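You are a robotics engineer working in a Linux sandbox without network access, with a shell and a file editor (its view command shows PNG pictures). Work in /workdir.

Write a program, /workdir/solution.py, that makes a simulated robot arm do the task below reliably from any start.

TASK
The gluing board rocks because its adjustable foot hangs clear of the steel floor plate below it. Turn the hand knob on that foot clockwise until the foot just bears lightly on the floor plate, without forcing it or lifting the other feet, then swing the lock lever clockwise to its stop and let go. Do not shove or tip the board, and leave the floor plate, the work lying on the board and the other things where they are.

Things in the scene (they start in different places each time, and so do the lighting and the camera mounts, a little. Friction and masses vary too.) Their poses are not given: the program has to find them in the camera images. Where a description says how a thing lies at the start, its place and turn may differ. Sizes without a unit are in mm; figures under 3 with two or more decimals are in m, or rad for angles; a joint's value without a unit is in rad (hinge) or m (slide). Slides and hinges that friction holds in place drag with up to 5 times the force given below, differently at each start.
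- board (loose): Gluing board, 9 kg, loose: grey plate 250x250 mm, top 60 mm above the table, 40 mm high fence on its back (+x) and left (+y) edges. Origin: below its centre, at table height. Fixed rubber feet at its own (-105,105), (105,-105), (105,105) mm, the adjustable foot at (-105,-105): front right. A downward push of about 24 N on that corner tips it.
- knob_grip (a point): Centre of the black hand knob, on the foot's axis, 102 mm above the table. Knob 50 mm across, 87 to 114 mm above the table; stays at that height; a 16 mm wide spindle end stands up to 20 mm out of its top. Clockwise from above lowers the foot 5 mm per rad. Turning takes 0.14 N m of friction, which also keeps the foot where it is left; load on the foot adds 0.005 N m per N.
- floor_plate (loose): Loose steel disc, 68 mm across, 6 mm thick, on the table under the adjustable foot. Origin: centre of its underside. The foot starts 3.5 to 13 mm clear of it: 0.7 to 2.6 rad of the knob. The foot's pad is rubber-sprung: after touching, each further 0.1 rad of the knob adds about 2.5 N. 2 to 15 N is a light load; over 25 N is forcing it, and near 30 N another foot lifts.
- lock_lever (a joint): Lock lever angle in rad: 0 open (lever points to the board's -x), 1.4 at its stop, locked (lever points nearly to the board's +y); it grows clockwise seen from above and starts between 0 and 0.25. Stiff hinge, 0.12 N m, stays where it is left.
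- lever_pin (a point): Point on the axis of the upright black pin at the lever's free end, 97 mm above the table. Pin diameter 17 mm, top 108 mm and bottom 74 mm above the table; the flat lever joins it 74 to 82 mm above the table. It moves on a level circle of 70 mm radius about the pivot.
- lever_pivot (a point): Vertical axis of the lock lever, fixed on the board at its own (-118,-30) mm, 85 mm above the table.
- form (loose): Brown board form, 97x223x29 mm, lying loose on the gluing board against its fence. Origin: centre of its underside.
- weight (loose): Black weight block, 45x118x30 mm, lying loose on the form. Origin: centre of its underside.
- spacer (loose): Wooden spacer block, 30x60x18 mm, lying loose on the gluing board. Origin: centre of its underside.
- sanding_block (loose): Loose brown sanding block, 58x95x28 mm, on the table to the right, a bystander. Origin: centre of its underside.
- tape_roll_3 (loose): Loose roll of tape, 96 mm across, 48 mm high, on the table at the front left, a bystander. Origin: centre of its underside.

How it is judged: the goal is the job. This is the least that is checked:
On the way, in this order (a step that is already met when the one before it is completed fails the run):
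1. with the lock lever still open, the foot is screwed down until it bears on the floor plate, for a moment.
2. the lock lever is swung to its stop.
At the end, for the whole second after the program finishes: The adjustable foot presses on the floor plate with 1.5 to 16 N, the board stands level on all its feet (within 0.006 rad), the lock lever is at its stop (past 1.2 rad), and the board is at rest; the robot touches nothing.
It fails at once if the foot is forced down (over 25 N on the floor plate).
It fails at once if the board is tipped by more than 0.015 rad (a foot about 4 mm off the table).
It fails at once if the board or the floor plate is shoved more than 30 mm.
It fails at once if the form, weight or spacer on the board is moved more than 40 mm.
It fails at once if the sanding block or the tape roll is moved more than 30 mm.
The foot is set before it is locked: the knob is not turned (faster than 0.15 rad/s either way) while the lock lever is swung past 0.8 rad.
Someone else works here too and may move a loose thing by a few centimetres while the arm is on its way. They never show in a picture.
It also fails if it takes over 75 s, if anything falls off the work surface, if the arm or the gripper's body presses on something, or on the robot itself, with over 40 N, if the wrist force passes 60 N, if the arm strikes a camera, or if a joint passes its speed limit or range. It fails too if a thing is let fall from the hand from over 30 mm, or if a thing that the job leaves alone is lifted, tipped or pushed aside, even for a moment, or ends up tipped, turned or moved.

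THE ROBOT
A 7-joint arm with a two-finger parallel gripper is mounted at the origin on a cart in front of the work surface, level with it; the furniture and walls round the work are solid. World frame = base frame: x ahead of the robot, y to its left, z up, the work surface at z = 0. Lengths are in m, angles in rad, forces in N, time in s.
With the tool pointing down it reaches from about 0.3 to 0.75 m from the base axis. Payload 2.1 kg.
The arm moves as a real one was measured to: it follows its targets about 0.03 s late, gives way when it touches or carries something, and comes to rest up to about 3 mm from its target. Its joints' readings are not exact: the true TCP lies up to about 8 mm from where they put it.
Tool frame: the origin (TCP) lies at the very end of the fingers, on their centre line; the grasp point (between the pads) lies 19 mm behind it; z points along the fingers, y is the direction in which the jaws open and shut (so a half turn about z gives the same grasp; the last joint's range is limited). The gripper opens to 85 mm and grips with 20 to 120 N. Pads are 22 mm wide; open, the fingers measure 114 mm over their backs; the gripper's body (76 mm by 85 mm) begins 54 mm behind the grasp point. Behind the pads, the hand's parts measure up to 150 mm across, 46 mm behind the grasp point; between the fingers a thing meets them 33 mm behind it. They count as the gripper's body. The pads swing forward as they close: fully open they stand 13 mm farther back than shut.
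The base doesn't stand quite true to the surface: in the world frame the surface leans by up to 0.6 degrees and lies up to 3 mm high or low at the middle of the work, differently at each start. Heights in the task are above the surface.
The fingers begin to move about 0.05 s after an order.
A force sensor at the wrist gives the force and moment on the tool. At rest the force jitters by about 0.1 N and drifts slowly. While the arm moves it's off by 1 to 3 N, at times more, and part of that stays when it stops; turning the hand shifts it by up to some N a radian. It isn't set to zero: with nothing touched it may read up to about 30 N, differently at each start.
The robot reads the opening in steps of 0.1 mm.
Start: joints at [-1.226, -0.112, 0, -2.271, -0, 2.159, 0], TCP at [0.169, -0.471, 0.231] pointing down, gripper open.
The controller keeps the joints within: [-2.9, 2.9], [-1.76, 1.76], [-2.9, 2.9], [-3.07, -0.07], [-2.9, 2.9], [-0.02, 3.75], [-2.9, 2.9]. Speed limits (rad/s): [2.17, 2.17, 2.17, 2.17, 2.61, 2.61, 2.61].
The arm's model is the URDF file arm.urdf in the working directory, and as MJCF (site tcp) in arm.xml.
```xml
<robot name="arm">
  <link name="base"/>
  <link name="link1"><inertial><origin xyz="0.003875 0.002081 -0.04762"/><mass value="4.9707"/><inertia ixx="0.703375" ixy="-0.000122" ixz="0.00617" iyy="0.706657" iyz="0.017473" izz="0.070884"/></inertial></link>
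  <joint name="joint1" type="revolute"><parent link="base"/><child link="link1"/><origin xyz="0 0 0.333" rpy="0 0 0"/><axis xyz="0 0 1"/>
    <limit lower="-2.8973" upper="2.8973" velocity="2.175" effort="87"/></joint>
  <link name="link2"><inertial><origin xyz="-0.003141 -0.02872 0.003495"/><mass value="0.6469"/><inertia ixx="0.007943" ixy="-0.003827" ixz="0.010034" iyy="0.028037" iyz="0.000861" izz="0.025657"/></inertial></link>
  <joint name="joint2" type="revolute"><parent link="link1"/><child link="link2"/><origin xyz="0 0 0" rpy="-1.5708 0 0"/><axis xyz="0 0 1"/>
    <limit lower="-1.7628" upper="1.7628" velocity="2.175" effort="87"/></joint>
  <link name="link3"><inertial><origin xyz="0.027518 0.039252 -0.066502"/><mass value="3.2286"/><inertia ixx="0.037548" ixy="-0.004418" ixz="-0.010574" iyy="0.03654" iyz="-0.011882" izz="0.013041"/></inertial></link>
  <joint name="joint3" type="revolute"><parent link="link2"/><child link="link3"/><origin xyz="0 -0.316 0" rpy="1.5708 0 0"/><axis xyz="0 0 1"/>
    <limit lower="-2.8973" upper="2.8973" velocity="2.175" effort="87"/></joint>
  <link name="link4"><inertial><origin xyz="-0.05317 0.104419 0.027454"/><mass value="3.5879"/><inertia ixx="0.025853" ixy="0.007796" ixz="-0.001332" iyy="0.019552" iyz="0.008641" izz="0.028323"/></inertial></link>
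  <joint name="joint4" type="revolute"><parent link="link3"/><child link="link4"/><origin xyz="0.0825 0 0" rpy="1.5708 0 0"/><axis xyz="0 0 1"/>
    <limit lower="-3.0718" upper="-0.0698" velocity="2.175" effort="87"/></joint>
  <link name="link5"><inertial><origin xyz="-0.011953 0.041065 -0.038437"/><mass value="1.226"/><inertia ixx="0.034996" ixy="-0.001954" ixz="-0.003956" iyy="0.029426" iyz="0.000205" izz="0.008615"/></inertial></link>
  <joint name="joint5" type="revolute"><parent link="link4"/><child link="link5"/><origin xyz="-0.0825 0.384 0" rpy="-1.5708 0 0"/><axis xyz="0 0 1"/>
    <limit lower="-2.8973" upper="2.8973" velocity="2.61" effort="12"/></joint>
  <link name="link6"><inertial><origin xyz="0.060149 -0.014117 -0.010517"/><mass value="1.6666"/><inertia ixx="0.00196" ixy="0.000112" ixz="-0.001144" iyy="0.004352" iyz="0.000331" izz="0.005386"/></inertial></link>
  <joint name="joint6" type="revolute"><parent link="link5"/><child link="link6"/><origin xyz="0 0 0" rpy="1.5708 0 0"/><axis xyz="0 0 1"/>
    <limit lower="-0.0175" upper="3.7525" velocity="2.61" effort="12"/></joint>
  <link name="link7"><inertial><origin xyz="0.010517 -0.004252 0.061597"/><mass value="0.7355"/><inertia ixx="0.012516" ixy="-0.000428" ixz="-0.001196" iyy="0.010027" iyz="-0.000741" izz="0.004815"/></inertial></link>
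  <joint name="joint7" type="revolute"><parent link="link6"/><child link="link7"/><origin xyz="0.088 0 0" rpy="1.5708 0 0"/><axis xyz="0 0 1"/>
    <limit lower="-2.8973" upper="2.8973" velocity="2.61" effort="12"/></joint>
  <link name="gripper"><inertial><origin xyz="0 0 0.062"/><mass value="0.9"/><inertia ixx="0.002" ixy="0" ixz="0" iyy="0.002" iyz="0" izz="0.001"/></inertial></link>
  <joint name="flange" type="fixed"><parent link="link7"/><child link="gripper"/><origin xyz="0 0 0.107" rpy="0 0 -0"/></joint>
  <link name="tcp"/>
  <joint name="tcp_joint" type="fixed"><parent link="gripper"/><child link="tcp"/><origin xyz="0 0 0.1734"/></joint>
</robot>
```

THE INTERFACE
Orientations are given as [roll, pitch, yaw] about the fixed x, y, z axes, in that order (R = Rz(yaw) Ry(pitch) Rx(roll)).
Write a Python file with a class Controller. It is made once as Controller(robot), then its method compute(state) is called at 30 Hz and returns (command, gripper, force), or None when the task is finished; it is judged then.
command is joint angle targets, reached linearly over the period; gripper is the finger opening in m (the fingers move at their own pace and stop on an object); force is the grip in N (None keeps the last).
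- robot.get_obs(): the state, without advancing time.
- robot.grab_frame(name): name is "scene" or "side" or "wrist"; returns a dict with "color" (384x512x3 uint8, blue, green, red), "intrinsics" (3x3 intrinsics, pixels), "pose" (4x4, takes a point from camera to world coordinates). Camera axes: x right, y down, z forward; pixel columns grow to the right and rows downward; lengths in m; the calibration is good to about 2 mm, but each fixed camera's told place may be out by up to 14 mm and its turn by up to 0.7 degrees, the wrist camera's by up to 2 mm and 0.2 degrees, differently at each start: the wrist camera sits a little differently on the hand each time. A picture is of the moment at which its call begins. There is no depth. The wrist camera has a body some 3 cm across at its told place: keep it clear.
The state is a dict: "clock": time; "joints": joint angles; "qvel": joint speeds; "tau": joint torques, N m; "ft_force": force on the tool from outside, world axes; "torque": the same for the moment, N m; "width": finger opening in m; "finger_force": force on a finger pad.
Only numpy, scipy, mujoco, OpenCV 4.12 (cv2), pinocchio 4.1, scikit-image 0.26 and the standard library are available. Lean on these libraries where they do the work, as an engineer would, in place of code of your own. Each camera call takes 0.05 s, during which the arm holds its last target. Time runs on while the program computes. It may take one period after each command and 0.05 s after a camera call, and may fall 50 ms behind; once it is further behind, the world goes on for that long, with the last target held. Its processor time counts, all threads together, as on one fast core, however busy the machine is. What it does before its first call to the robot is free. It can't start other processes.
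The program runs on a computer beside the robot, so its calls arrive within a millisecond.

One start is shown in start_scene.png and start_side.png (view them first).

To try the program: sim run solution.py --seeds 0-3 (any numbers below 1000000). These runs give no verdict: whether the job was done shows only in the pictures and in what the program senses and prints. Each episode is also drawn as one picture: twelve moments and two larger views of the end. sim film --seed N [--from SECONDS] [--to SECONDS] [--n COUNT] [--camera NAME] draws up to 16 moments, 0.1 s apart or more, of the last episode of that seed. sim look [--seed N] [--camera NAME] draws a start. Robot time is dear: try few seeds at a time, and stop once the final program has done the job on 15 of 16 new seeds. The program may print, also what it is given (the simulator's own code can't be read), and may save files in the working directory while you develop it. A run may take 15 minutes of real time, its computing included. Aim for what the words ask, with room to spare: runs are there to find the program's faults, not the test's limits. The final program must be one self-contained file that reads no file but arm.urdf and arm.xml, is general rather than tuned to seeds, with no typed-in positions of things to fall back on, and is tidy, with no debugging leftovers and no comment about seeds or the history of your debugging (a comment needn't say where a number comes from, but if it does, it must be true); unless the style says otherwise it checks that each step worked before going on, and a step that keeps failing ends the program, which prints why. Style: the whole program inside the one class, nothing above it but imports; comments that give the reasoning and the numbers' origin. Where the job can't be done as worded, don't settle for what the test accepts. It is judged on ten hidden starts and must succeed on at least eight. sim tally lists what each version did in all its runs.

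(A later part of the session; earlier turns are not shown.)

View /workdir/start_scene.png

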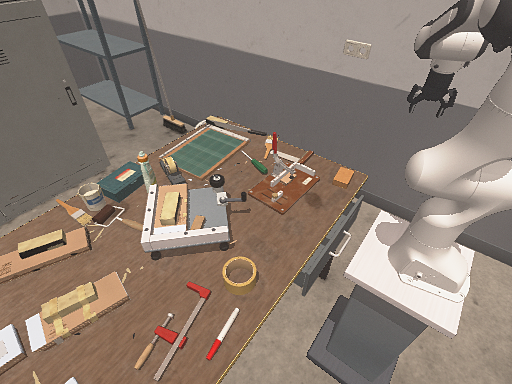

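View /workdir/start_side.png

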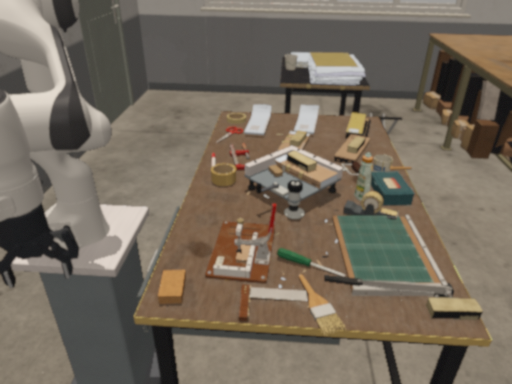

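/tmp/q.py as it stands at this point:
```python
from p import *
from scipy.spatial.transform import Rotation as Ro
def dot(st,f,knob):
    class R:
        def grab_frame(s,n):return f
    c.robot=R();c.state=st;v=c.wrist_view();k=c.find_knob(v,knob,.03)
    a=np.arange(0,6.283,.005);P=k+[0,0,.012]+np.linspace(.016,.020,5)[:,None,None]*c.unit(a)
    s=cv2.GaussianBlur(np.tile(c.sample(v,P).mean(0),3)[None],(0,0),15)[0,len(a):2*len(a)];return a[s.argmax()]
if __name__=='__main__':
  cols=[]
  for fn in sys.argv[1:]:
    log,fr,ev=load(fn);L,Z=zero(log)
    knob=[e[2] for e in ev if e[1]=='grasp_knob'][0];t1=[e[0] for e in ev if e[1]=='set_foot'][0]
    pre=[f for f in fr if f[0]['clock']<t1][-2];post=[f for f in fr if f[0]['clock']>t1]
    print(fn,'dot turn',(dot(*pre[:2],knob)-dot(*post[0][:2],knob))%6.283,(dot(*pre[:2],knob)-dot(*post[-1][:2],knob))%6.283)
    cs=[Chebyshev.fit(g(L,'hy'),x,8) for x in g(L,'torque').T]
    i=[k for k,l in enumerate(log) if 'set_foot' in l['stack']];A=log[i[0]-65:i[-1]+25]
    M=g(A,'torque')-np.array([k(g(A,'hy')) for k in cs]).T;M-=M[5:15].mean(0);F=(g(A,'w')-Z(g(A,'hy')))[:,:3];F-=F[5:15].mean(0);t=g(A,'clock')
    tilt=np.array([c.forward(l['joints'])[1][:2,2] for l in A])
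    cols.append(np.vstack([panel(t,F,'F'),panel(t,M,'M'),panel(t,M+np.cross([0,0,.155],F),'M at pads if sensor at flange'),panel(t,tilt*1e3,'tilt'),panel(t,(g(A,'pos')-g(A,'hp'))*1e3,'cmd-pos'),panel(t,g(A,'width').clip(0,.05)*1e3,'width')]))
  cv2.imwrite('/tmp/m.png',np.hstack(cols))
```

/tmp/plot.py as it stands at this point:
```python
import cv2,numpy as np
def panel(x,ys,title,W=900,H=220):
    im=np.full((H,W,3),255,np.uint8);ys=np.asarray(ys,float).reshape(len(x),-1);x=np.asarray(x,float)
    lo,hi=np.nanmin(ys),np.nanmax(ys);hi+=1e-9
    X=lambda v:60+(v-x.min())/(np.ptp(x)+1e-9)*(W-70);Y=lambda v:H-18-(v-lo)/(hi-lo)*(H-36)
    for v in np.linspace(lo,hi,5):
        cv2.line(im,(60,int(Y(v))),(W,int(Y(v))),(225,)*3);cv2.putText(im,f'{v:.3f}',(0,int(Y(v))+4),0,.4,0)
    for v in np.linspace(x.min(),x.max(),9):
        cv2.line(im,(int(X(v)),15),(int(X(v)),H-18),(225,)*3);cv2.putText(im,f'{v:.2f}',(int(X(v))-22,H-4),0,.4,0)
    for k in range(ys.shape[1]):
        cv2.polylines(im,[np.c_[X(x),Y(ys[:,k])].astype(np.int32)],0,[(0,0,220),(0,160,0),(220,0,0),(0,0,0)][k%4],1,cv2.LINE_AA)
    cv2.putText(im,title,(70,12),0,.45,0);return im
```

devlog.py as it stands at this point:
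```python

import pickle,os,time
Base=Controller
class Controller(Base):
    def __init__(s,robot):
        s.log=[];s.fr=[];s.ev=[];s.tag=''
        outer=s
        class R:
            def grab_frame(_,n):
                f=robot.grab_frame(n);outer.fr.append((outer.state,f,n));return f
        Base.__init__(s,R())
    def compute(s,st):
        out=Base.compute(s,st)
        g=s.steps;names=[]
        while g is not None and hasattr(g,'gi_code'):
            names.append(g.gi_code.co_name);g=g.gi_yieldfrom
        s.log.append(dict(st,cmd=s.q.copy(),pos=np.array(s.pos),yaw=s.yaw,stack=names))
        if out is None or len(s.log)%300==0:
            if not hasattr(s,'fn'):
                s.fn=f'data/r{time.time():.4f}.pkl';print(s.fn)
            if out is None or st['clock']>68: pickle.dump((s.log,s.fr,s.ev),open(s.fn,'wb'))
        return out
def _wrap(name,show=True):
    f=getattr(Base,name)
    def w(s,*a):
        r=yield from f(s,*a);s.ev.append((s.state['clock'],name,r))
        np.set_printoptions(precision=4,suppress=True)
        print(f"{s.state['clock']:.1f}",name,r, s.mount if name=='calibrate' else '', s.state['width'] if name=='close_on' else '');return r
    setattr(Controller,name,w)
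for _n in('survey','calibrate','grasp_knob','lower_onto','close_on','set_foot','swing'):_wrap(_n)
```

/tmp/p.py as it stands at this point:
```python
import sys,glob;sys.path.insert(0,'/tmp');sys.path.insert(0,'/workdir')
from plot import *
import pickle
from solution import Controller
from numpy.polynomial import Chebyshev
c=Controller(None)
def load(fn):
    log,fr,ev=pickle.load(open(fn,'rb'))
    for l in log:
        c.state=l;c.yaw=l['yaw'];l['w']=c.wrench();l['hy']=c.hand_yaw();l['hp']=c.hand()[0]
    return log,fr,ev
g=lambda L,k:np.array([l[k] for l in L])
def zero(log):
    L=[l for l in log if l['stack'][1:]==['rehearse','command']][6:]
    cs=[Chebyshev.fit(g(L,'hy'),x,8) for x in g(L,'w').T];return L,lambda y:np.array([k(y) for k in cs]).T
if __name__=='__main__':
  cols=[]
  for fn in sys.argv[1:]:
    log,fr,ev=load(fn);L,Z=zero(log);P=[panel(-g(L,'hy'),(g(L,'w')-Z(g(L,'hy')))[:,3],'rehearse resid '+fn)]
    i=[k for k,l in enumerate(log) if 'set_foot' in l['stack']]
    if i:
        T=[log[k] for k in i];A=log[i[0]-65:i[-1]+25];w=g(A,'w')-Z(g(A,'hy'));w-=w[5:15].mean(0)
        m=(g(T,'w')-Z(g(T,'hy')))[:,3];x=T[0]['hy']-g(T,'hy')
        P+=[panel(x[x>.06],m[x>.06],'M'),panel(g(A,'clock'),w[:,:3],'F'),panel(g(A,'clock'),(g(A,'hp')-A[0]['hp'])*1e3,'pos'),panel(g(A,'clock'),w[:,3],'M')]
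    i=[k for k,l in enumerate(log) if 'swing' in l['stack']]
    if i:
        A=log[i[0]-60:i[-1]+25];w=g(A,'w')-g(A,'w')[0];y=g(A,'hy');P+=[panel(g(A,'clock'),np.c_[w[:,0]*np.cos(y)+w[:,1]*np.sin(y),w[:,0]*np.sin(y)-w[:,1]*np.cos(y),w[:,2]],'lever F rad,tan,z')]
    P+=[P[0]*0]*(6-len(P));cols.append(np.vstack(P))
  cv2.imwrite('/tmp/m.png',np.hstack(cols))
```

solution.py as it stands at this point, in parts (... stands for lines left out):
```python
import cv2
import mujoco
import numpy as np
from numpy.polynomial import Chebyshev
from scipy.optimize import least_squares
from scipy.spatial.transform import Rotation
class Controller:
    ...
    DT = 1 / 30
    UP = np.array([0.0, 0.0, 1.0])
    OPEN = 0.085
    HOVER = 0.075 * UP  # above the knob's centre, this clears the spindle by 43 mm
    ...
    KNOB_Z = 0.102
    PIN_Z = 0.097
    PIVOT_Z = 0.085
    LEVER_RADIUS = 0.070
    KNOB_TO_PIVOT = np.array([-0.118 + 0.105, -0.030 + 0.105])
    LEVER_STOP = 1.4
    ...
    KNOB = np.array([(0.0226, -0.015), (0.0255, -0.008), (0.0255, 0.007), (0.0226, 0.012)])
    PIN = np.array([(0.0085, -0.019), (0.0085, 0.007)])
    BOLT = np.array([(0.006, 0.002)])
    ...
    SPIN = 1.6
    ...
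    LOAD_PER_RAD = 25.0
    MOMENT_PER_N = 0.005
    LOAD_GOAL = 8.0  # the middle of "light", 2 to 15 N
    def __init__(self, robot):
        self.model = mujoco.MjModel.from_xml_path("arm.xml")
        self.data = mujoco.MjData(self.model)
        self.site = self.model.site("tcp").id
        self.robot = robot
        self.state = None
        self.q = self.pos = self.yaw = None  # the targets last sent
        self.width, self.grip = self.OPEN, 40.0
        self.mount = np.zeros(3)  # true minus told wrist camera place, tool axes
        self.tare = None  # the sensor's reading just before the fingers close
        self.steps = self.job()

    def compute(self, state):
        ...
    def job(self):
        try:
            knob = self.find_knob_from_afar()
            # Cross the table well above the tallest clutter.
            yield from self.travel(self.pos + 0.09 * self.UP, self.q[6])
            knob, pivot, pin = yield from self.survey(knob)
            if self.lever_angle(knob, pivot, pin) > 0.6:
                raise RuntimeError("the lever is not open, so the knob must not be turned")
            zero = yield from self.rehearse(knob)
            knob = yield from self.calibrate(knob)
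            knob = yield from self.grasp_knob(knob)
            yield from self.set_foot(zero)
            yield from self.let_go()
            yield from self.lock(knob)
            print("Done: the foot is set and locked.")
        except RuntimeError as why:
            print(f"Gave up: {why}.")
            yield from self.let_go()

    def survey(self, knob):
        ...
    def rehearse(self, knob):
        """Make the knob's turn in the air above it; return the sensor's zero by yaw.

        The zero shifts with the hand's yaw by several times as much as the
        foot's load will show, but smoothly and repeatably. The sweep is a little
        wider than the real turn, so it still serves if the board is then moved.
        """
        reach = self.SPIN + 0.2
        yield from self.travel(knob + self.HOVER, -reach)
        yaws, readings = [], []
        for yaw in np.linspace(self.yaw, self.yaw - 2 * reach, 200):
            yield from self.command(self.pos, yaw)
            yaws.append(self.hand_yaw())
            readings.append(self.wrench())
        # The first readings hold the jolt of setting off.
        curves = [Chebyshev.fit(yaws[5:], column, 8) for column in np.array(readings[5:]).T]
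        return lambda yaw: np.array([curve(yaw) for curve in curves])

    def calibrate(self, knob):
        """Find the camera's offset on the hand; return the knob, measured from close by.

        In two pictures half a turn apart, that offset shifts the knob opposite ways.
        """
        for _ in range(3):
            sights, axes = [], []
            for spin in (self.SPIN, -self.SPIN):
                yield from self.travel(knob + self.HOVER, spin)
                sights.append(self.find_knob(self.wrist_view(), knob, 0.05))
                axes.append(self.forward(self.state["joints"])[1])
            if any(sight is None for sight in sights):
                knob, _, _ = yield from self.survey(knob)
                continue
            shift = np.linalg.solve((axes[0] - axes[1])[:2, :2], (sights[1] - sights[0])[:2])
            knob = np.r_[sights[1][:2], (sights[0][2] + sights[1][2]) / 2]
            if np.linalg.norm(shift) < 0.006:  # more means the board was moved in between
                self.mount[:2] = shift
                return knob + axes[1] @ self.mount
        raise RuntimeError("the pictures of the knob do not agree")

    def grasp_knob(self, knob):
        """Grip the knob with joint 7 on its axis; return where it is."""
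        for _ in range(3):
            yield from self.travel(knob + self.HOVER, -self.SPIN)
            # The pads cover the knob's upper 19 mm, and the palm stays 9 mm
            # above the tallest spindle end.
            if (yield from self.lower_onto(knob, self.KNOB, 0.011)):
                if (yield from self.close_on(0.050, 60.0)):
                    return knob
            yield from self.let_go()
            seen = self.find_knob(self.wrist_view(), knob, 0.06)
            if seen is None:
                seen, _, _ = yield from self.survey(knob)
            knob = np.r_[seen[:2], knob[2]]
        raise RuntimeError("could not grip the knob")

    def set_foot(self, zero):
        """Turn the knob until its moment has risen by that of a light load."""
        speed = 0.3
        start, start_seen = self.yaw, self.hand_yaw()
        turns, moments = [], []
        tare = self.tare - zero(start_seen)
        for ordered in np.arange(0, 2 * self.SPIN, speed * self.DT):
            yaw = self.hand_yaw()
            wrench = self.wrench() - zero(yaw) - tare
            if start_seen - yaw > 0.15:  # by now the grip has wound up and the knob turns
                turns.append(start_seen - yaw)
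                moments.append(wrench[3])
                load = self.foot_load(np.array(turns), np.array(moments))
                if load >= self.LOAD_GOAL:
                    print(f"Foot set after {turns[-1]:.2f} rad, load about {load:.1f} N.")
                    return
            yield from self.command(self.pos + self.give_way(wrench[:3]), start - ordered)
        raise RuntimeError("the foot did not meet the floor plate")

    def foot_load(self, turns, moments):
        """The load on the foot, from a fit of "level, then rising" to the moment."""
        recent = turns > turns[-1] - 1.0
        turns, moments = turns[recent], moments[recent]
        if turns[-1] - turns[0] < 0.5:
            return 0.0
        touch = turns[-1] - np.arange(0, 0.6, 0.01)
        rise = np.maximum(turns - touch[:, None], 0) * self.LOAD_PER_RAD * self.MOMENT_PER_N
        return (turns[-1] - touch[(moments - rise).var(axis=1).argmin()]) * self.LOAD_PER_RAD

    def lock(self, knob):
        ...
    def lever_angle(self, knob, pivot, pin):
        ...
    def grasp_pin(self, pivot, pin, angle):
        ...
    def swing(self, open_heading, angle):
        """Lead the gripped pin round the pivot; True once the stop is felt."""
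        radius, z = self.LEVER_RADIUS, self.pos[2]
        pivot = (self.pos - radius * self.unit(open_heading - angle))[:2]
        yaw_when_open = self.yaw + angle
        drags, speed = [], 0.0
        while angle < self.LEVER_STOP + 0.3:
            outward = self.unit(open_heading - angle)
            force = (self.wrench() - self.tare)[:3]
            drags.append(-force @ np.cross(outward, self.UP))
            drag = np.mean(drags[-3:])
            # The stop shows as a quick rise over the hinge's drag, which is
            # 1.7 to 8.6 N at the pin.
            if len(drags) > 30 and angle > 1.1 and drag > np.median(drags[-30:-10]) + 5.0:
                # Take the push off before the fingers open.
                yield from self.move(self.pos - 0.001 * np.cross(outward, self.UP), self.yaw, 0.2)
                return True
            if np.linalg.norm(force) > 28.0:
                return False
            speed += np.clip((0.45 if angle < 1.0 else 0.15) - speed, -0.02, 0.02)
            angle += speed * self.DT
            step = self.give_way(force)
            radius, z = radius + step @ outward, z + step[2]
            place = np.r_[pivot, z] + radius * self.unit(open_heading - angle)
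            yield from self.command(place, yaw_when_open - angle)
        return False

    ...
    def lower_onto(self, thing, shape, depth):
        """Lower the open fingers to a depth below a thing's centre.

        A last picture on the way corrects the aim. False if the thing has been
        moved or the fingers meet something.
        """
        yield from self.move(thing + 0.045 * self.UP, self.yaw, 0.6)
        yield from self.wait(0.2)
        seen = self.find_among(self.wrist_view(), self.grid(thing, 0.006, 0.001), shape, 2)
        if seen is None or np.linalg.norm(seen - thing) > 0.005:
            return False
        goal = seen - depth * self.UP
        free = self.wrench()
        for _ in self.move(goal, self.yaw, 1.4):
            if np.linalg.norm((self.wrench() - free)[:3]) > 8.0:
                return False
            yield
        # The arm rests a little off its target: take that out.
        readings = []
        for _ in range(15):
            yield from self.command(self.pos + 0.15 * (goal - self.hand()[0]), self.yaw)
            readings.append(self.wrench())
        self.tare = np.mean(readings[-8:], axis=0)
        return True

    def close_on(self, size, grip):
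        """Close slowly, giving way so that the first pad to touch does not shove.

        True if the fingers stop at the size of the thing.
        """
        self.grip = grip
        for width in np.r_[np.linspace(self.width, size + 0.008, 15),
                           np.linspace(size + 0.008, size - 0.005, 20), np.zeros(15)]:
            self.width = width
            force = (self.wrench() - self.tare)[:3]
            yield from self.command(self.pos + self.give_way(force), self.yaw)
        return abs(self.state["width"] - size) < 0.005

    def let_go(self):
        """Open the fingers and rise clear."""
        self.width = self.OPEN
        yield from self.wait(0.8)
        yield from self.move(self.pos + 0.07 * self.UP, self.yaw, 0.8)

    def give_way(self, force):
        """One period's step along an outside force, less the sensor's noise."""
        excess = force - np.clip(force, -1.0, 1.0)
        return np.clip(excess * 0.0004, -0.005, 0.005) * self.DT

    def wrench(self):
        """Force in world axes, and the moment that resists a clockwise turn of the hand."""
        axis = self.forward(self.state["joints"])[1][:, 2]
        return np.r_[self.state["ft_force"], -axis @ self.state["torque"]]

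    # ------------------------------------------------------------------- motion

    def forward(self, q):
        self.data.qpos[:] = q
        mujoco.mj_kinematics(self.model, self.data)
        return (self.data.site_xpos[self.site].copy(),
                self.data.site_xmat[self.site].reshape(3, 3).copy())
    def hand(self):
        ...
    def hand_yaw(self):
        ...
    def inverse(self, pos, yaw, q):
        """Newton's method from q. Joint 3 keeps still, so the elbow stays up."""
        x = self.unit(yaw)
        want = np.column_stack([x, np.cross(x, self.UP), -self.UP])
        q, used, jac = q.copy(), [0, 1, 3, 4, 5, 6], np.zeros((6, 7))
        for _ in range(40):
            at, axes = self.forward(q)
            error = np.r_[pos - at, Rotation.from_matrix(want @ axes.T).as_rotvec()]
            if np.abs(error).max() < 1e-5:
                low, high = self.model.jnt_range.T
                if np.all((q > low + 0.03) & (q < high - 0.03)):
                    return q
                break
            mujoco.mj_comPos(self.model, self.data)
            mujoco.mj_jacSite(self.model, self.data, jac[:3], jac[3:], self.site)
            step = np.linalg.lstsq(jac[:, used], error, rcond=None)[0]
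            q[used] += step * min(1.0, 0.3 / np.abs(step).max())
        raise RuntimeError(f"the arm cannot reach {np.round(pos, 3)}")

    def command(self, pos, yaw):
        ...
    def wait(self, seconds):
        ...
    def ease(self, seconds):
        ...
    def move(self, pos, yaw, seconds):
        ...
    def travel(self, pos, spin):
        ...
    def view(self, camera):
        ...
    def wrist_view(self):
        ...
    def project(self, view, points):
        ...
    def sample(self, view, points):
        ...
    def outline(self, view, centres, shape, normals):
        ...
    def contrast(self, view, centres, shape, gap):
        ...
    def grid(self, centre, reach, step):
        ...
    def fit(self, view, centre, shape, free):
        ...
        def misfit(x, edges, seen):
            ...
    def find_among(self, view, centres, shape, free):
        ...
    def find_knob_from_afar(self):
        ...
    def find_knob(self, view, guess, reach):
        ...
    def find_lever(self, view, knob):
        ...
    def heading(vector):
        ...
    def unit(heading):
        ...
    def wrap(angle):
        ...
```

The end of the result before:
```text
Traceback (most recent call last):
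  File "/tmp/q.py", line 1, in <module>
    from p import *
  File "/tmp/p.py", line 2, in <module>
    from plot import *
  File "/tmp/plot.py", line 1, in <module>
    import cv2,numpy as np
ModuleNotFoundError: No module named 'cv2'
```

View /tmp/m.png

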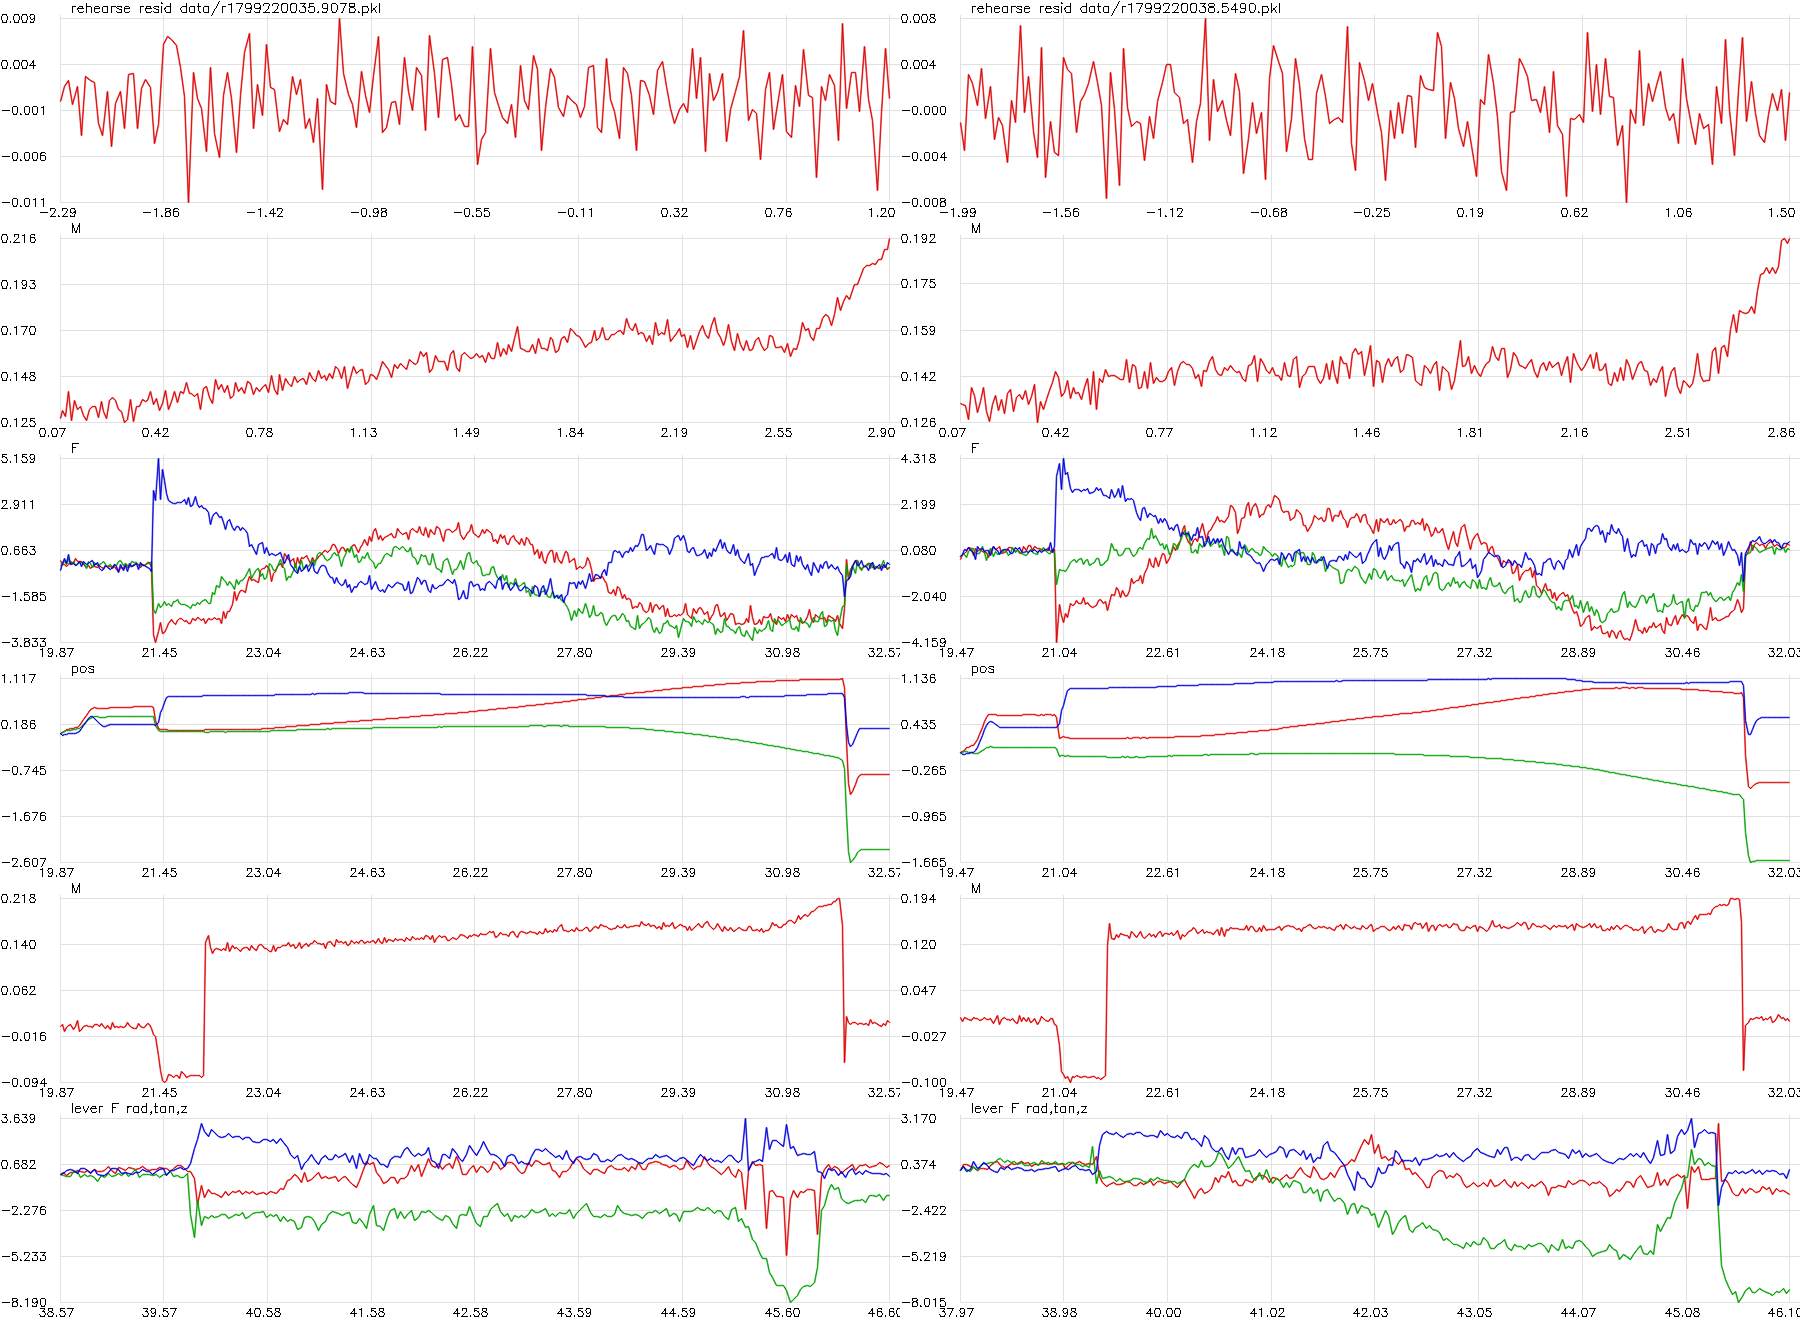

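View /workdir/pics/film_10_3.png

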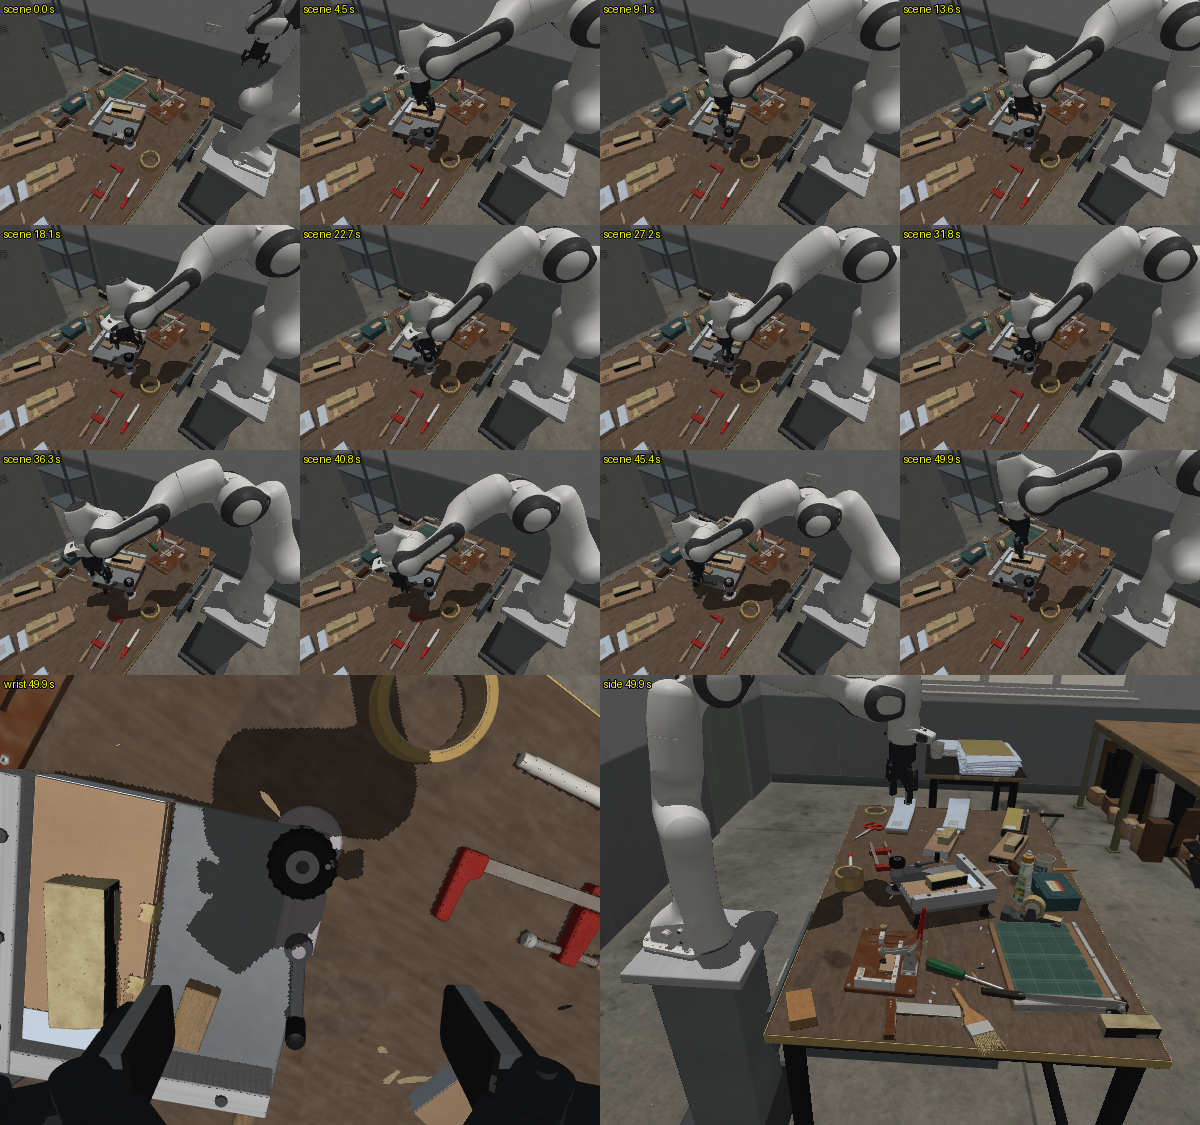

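```bash
cd /workdir; python3 /tmp/q.py data/r*
```

View /tmp/m.png

```text
data/r1799220035.9078.pkl dot turn 2.8800000000000003 2.8800000000000003
data/r1799220038.5490.pkl dot turn 2.888000000000001 2.883000000000001
```

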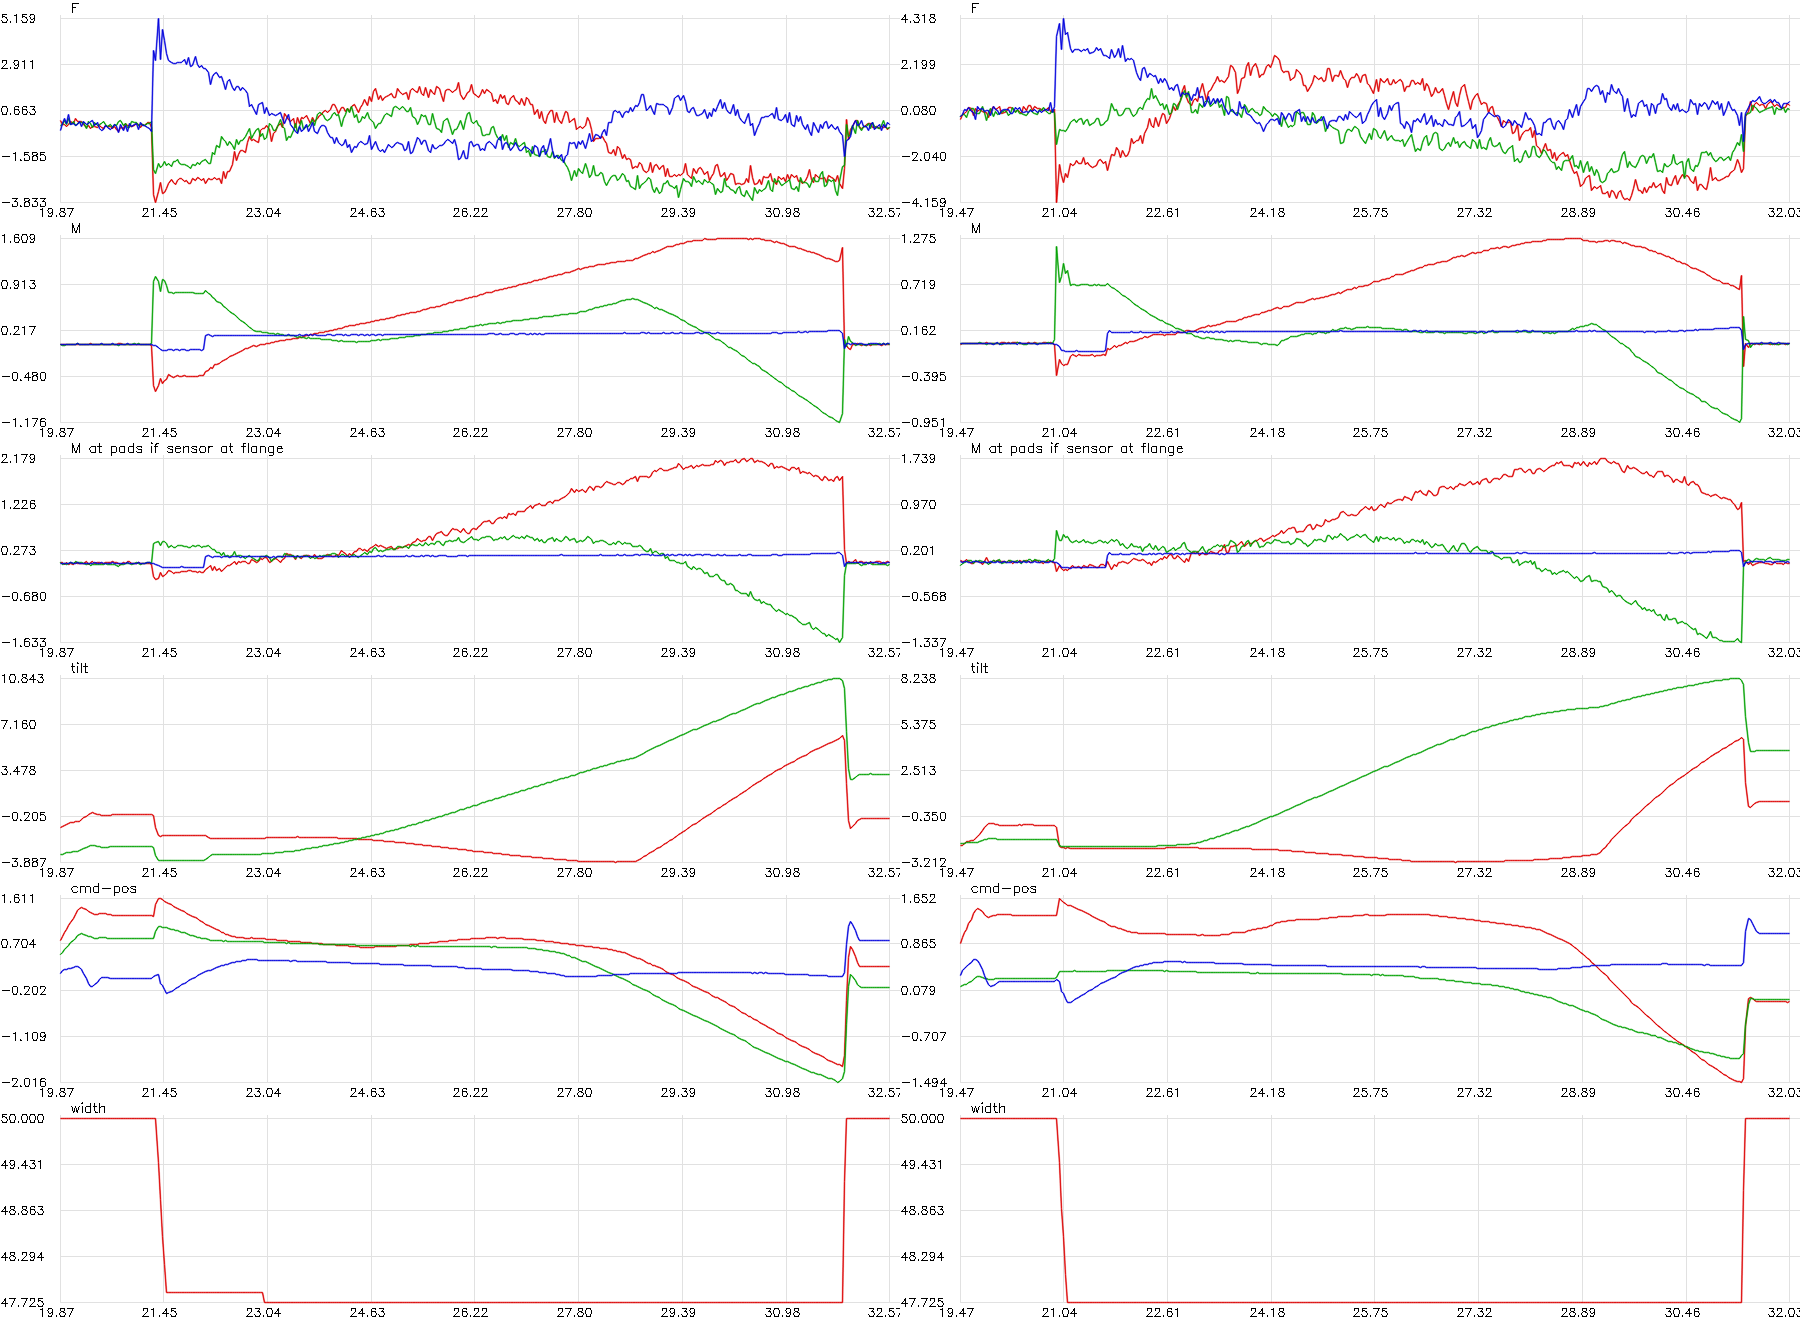

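```bash
cd /workdir; python3 - <<'E'
s=open('solution.py').read()
def sub(a,b,new):
    global s
    i=s.index(a);j=s.index(b,i);s=s[:i]+new+s[j:]
def rep(a,b):
    global s
    assert a in s,a
    s=s.replace(a,b)
rep("        self.tare = None  # the sensor's reading just before the fingers close\n","""        self.tilt = np.zeros(3)  # how far the hand has given way, as a rotation vector
        self.zero = None  # the force sensor's idle reading as curves over the yaw
        self.tare = np.zeros(6)  # and what is left over just before the fingers close
""")
rep("zero = yield from self.rehearse(knob)","yield from self.rehearse(knob)")
rep("self.set_foot(zero)","self.set_foot()")
rep("return the sensor's zero by yaw.","record the sensor's zero.")
rep("readings.append(self.wrench())\n        # The first","readings.append(np.r_[self.state[\"ft_force\"], self.state[\"torque\"]])\n        # The first")
sub("        curves = [Cheb","\n    def calibrate","        self.zero = [Chebyshev.fit(yaws[5:], column, 8) for column in np.array(readings[5:]).T]\n")
sub("    def set_foot","    def foot_load",'''    def set_foot(self):
        """Turn the knob until its moment has risen by that of a light load."""
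        speed = 0.3
        start, start_seen = self.yaw, self.hand_yaw()
        turns, moments = [], []
        for ordered in np.arange(0, 2 * self.SPIN, speed * self.DT):
            turned = start_seen - self.hand_yaw()
            if turned > 0.1:  # by now the grip has wound up and the knob turns
                turns.append(turned)
                moments.append(-self.forward(self.state["joints"])[1][:, 2] @ self.felt()[3:])
                load = self.foot_load(np.array(turns), np.array(moments))
                if load >= self.LOAD_GOAL:
                    print(f"Foot set after {turned:.2f} rad, load about {load:.1f} N.")
                    return
            yield from self.command(self.pos + self.give_way(), start - ordered)
        raise RuntimeError("the foot did not meet the floor plate")

''')
rep("(self.wrench() - self.tare)[:3]\n            drags","self.felt()[:3]\n            drags")
rep("step = self.give_way(force)","step = self.give_way()")
rep("free = self.wrench()","self.tare += self.felt()")
rep("(self.wrench() - free)[:3]","self.felt()[:3]")
rep("readings.append(self.wrench())","readings.append(self.felt())")
rep("self.tare = np.mean","self.tare += np.mean")
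rep("            force = (self.wrench() - self.tare)[:3]\n","")
rep("self.give_way(force)","self.give_way()")
rep("close_on(0.050, 60.0)","close_on(0.050, 50.0)")
rep('''        yield from self.move(self.pos + 0.07 * self.UP, self.yaw, 0.8)
''','''        for _ in self.move(self.pos + 0.07 * self.UP, self.yaw, 0.8):
            self.tilt *= 0.8
            yield
        self.tilt[:] = 0
''')
sub("    def give_way","    # ------------------------------------------------------------------- motion",'''    def give_way(self):
        """Tilt the hand with the moment felt; return one period's step along the force.

        A hand that is a degree off the knob's axis, and does not tilt, winds up
        some 2 N m in half a turn; 3.5 N m tips the board.
        """
        force, moment = np.split(self.felt(), 2)
        self.tilt[:2] = np.clip(self.tilt[:2] + 0.012 * moment[:2] * self.DT, -0.06, 0.06)
        excess = force - np.clip(force, -0.7, 0.7)  # less the sensor's noise
        return np.clip(0.0005 * excess, -0.005, 0.005) * self.DT

    def felt(self):
        """Outside force, and moment about the pads, in world axes."""
        yaw = np.clip(self.hand_yaw(), *self.zero[0].domain)
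        reading = np.r_[self.state["ft_force"], self.state["torque"]]
        force, moment = np.split(reading - [curve(yaw) for curve in self.zero], 2)
        # The sensor is taken to sit at the flange, 0.163 m up the hand from the pads' contact.
        to_sensor = -0.163 * self.forward(self.state["joints"])[1][:, 2]
        return np.r_[force, moment + np.cross(to_sensor, force)] - self.tare

''')
rep("        want = np.column_stack([x, np.cross(x, self.UP), -self.UP])\n","        upright = np.column_stack([x, np.cross(x, self.UP), -self.UP])\n        want = Rotation.from_rotvec(self.tilt).as_matrix() @ upright\n")
open('solution.py','w').write(s)
d=open('devlog.py').read()
d=d.replace("stack=names)","stack=names,tilt=s.tilt.copy(),felt=s.felt() if s.zero else np.zeros(6),hy=s.hand_yaw(),hp=s.hand()[0],ax=s.forward(st['joints'])[1][:,2])")
open('devlog.py','w').write(d)
E
cat > /tmp/p.py <<'E'
import sys,glob;sys.path.insert(0,'/tmp');sys.path.insert(0,'/workdir')
from plot import *
import pickle
g=lambda L,k:np.array([l[k] for l in L])
if __name__=='__main__':
  cols=[];W=1900//len(sys.argv[1:])
  pn=lambda *a:panel(*a,W=W)
  for fn in sys.argv[1:]:
    log,fr,ev=pickle.load(open(fn,'rb'));P=[]
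    i=[k for k,l in enumerate(log) if 'set_foot' in l['stack']]
    if i:
        T=[log[k] for k in i];A=log[i[0]-65:i[-1]+25];w=g(A,'felt');t=g(A,'clock')
        m=-(g(T,'felt')[:,3:]*g(T,'ax')).sum(1);x=T[0]['hy']-g(T,'hy')
        P+=[pn(x[x>.04],m[x>.04],'M '+fn),pn(t,w[:,:3],'F'),pn(t,w[:,3:],'M'),pn(t,g(A,'tilt')*1e3,'tilt')]
    i=[k for k,l in enumerate(log) if 'swing' in l['stack']]
    if i:
        A=log[i[0]-60:i[-1]+25];w=g(A,'felt');y=g(A,'hy');t=g(A,'clock');P+=[pn(t,np.c_[w[:,0]*np.cos(y)+w[:,1]*np.sin(y),w[:,0]*np.sin(y)-w[:,1]*np.cos(y),w[:,2]],'lever F rad,tan,z'),pn(t,w[:,3:],'M')]
    P+=[np.zeros((220,W,3),'u1')]*(6-len(P));cols.append(np.vstack(P))
  cv2.imwrite('/tmp/m.png',np.hstack(cols))
E
mkdir -p data/old; mv data/r* data/old; cat solution.py devlog.py > dev.py; sim run dev.py --seeds 3,10,23,31; python3 /tmp/p.py data/r*
```

View /tmp/m.png

```text
seed 3: ran (49.4 s, 0.1 s of it while the program computed)
  peaks (forces smoothed over 0.04 s; joint_speed as a share of its limit): {'wrist_N': 7.35, 'joint_speed': 0.7}
  printed:
    3.7 survey (array([0.5028, 0.3234, 0.102 ]), array([0.5701, 0.3634, 0.085 ]), array([0.5617, 0.4346, 0.097 ]))  
    data/r1799220246.0768.pkl
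    16.5 calibrate [0.5013 0.3228 0.1034] [ 0.0003 -0.0009  0.    ] 
    20.3 lower_onto True  
    22.0 close_on True  0.04807
    22.0 grasp_knob [0.5013 0.3228 0.1034]  
    Foot set after 2.79 rad, load about 8.3 N.
    31.4 set_foot None  
    34.3 survey (array([0.5023, 0.3241, 0.1034]), array([0.5692, 0.3639, 0.0864]), array([0.5608, 0.4347, 0.0984]))  
    38.4 lower_onto True  
    40.0 close_on True  0.01564
    45.3 swing True  
    48.0 survey (array([0.5024, 0.324 , 0.1034]), array([0.5693, 0.3639, 0.0864]), array([0.6317, 0.4009, 0.0984]))  
    Lever seen at 1.40 rad.
    Done: the foot is set and locked.
seed 10: ran (47.64 s, 0.07 s of it while the program computed)
  peaks (forces smoothed over 0.04 s; joint_speed as a share of its limit): {'wrist_N': 10.75, 'joint_speed': 0.7}
  printed:
    3.5 survey (array([0.5415, 0.2309, 0.102 ]), array([0.4888, 0.2872, 0.085 ]), array([0.4227, 0.2617, 0.097 ]))  
    data/r1799220244.4264.pkl
    16.2 calibrate [0.5377 0.2311 0.106 ] [-0.0008 -0.0023  0.    ] 
    20.1 lower_onto True  
    21.8 close_on True  0.04807
    21.8 grasp_knob [0.5377 0.2311 0.106 ]  
    Foot set after 2.38 rad, load about 8.3 N.
    29.8 set_foot None  
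    32.4 survey (array([0.539 , 0.2322, 0.106 ]), array([0.4869, 0.2879, 0.089 ]), array([0.4217, 0.2627, 0.101 ]))  
    36.2 lower_onto True  
    37.9 close_on True  0.01564
    42.9 swing True  
    46.2 survey (array([0.539 , 0.2322, 0.106 ]), array([0.487, 0.288, 0.089]), array([0.4388, 0.3399, 0.101 ]))  
    Lever seen at 1.40 rad.
    Done: the foot is set and locked.
seed 23: ran (49.3 s)
  peaks (forces smoothed over 0.04 s; joint_speed as a share of its limit): {'wrist_N': 5.97, 'joint_speed': 0.7}
  printed:
    3.5 survey (array([0.5186, 0.2498, 0.102 ]), array([0.5616, 0.3157, 0.085 ]), array([0.5175, 0.3728, 0.097 ]))  
    data/r1799220242.6880.pkl
    16.3 calibrate [0.5152 0.2472 0.1085] [-0.0003 -0.0007  0.    ] 
    20.1 lower_onto True  
    21.8 close_on True  0.047955000000000005
    21.8 grasp_knob [0.5152 0.2472 0.1085]  
    Foot set after 2.77 rad, load about 8.3 N.
    31.1 set_foot None  
    34.1 survey (array([0.5161, 0.2493, 0.1085]), array([0.5586, 0.3139, 0.0915]), array([0.515 , 0.3696, 0.1035]))  
    38.6 lower_onto True  
    40.3 close_on True  0.015525
    45.3 swing True  
    48.0 survey (array([0.5162, 0.2492, 0.1085]), array([0.5585, 0.3137, 0.0915]), array([0.5978, 0.374 , 0.1035]))  
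    Lever seen at 1.40 rad.
    Done: the foot is set and locked.
seed 31: ran (47.03 s, 0.06 s of it while the program computed)
  peaks (forces smoothed over 0.04 s; joint_speed as a share of its limit): {'wrist_N': 6.94, 'joint_speed': 0.7}
  printed:
    3.3 survey (array([0.6776, 0.1975, 0.102 ]), array([0.6033, 0.2193, 0.085 ]), array([0.5641, 0.16  , 0.097 ]))  
    data/r1799220243.2857.pkl
    16.1 calibrate [0.6763 0.1948 0.1089] [0.0016 0.0008 0.    ] 
    19.9 lower_onto True  
    21.6 close_on True  0.04807
    21.6 grasp_knob [0.6763 0.1948 0.1089]  
    Foot set after 1.11 rad, load about 8.0 N.
    25.4 set_foot None  
    29.5 survey (array([0.6779, 0.1965, 0.1089]), array([0.6054, 0.2183, 0.0919]), array([0.5669, 0.1606, 0.1039]))  
    34.4 lower_onto True  
    36.0 close_on True  0.015525
    41.2 swing True  
    45.6 survey (array([0.6778, 0.1965, 0.1089]), array([0.6054, 0.2184, 0.0919]), array([0.5387, 0.2383, 0.1039]))  
    Lever seen at 1.40 rad.
    Done: the foot is set and locked.
seed 3 drawn, picture: /workdir/pics/film_14_3.png
seed 10 drawn, picture: /workdir/pics/film_14_10.png
seed 23 drawn, picture: /workdir/pics/film_14_23.png
seed 31 drawn, picture: /workdir/pics/film_14_31.png
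4 run
```

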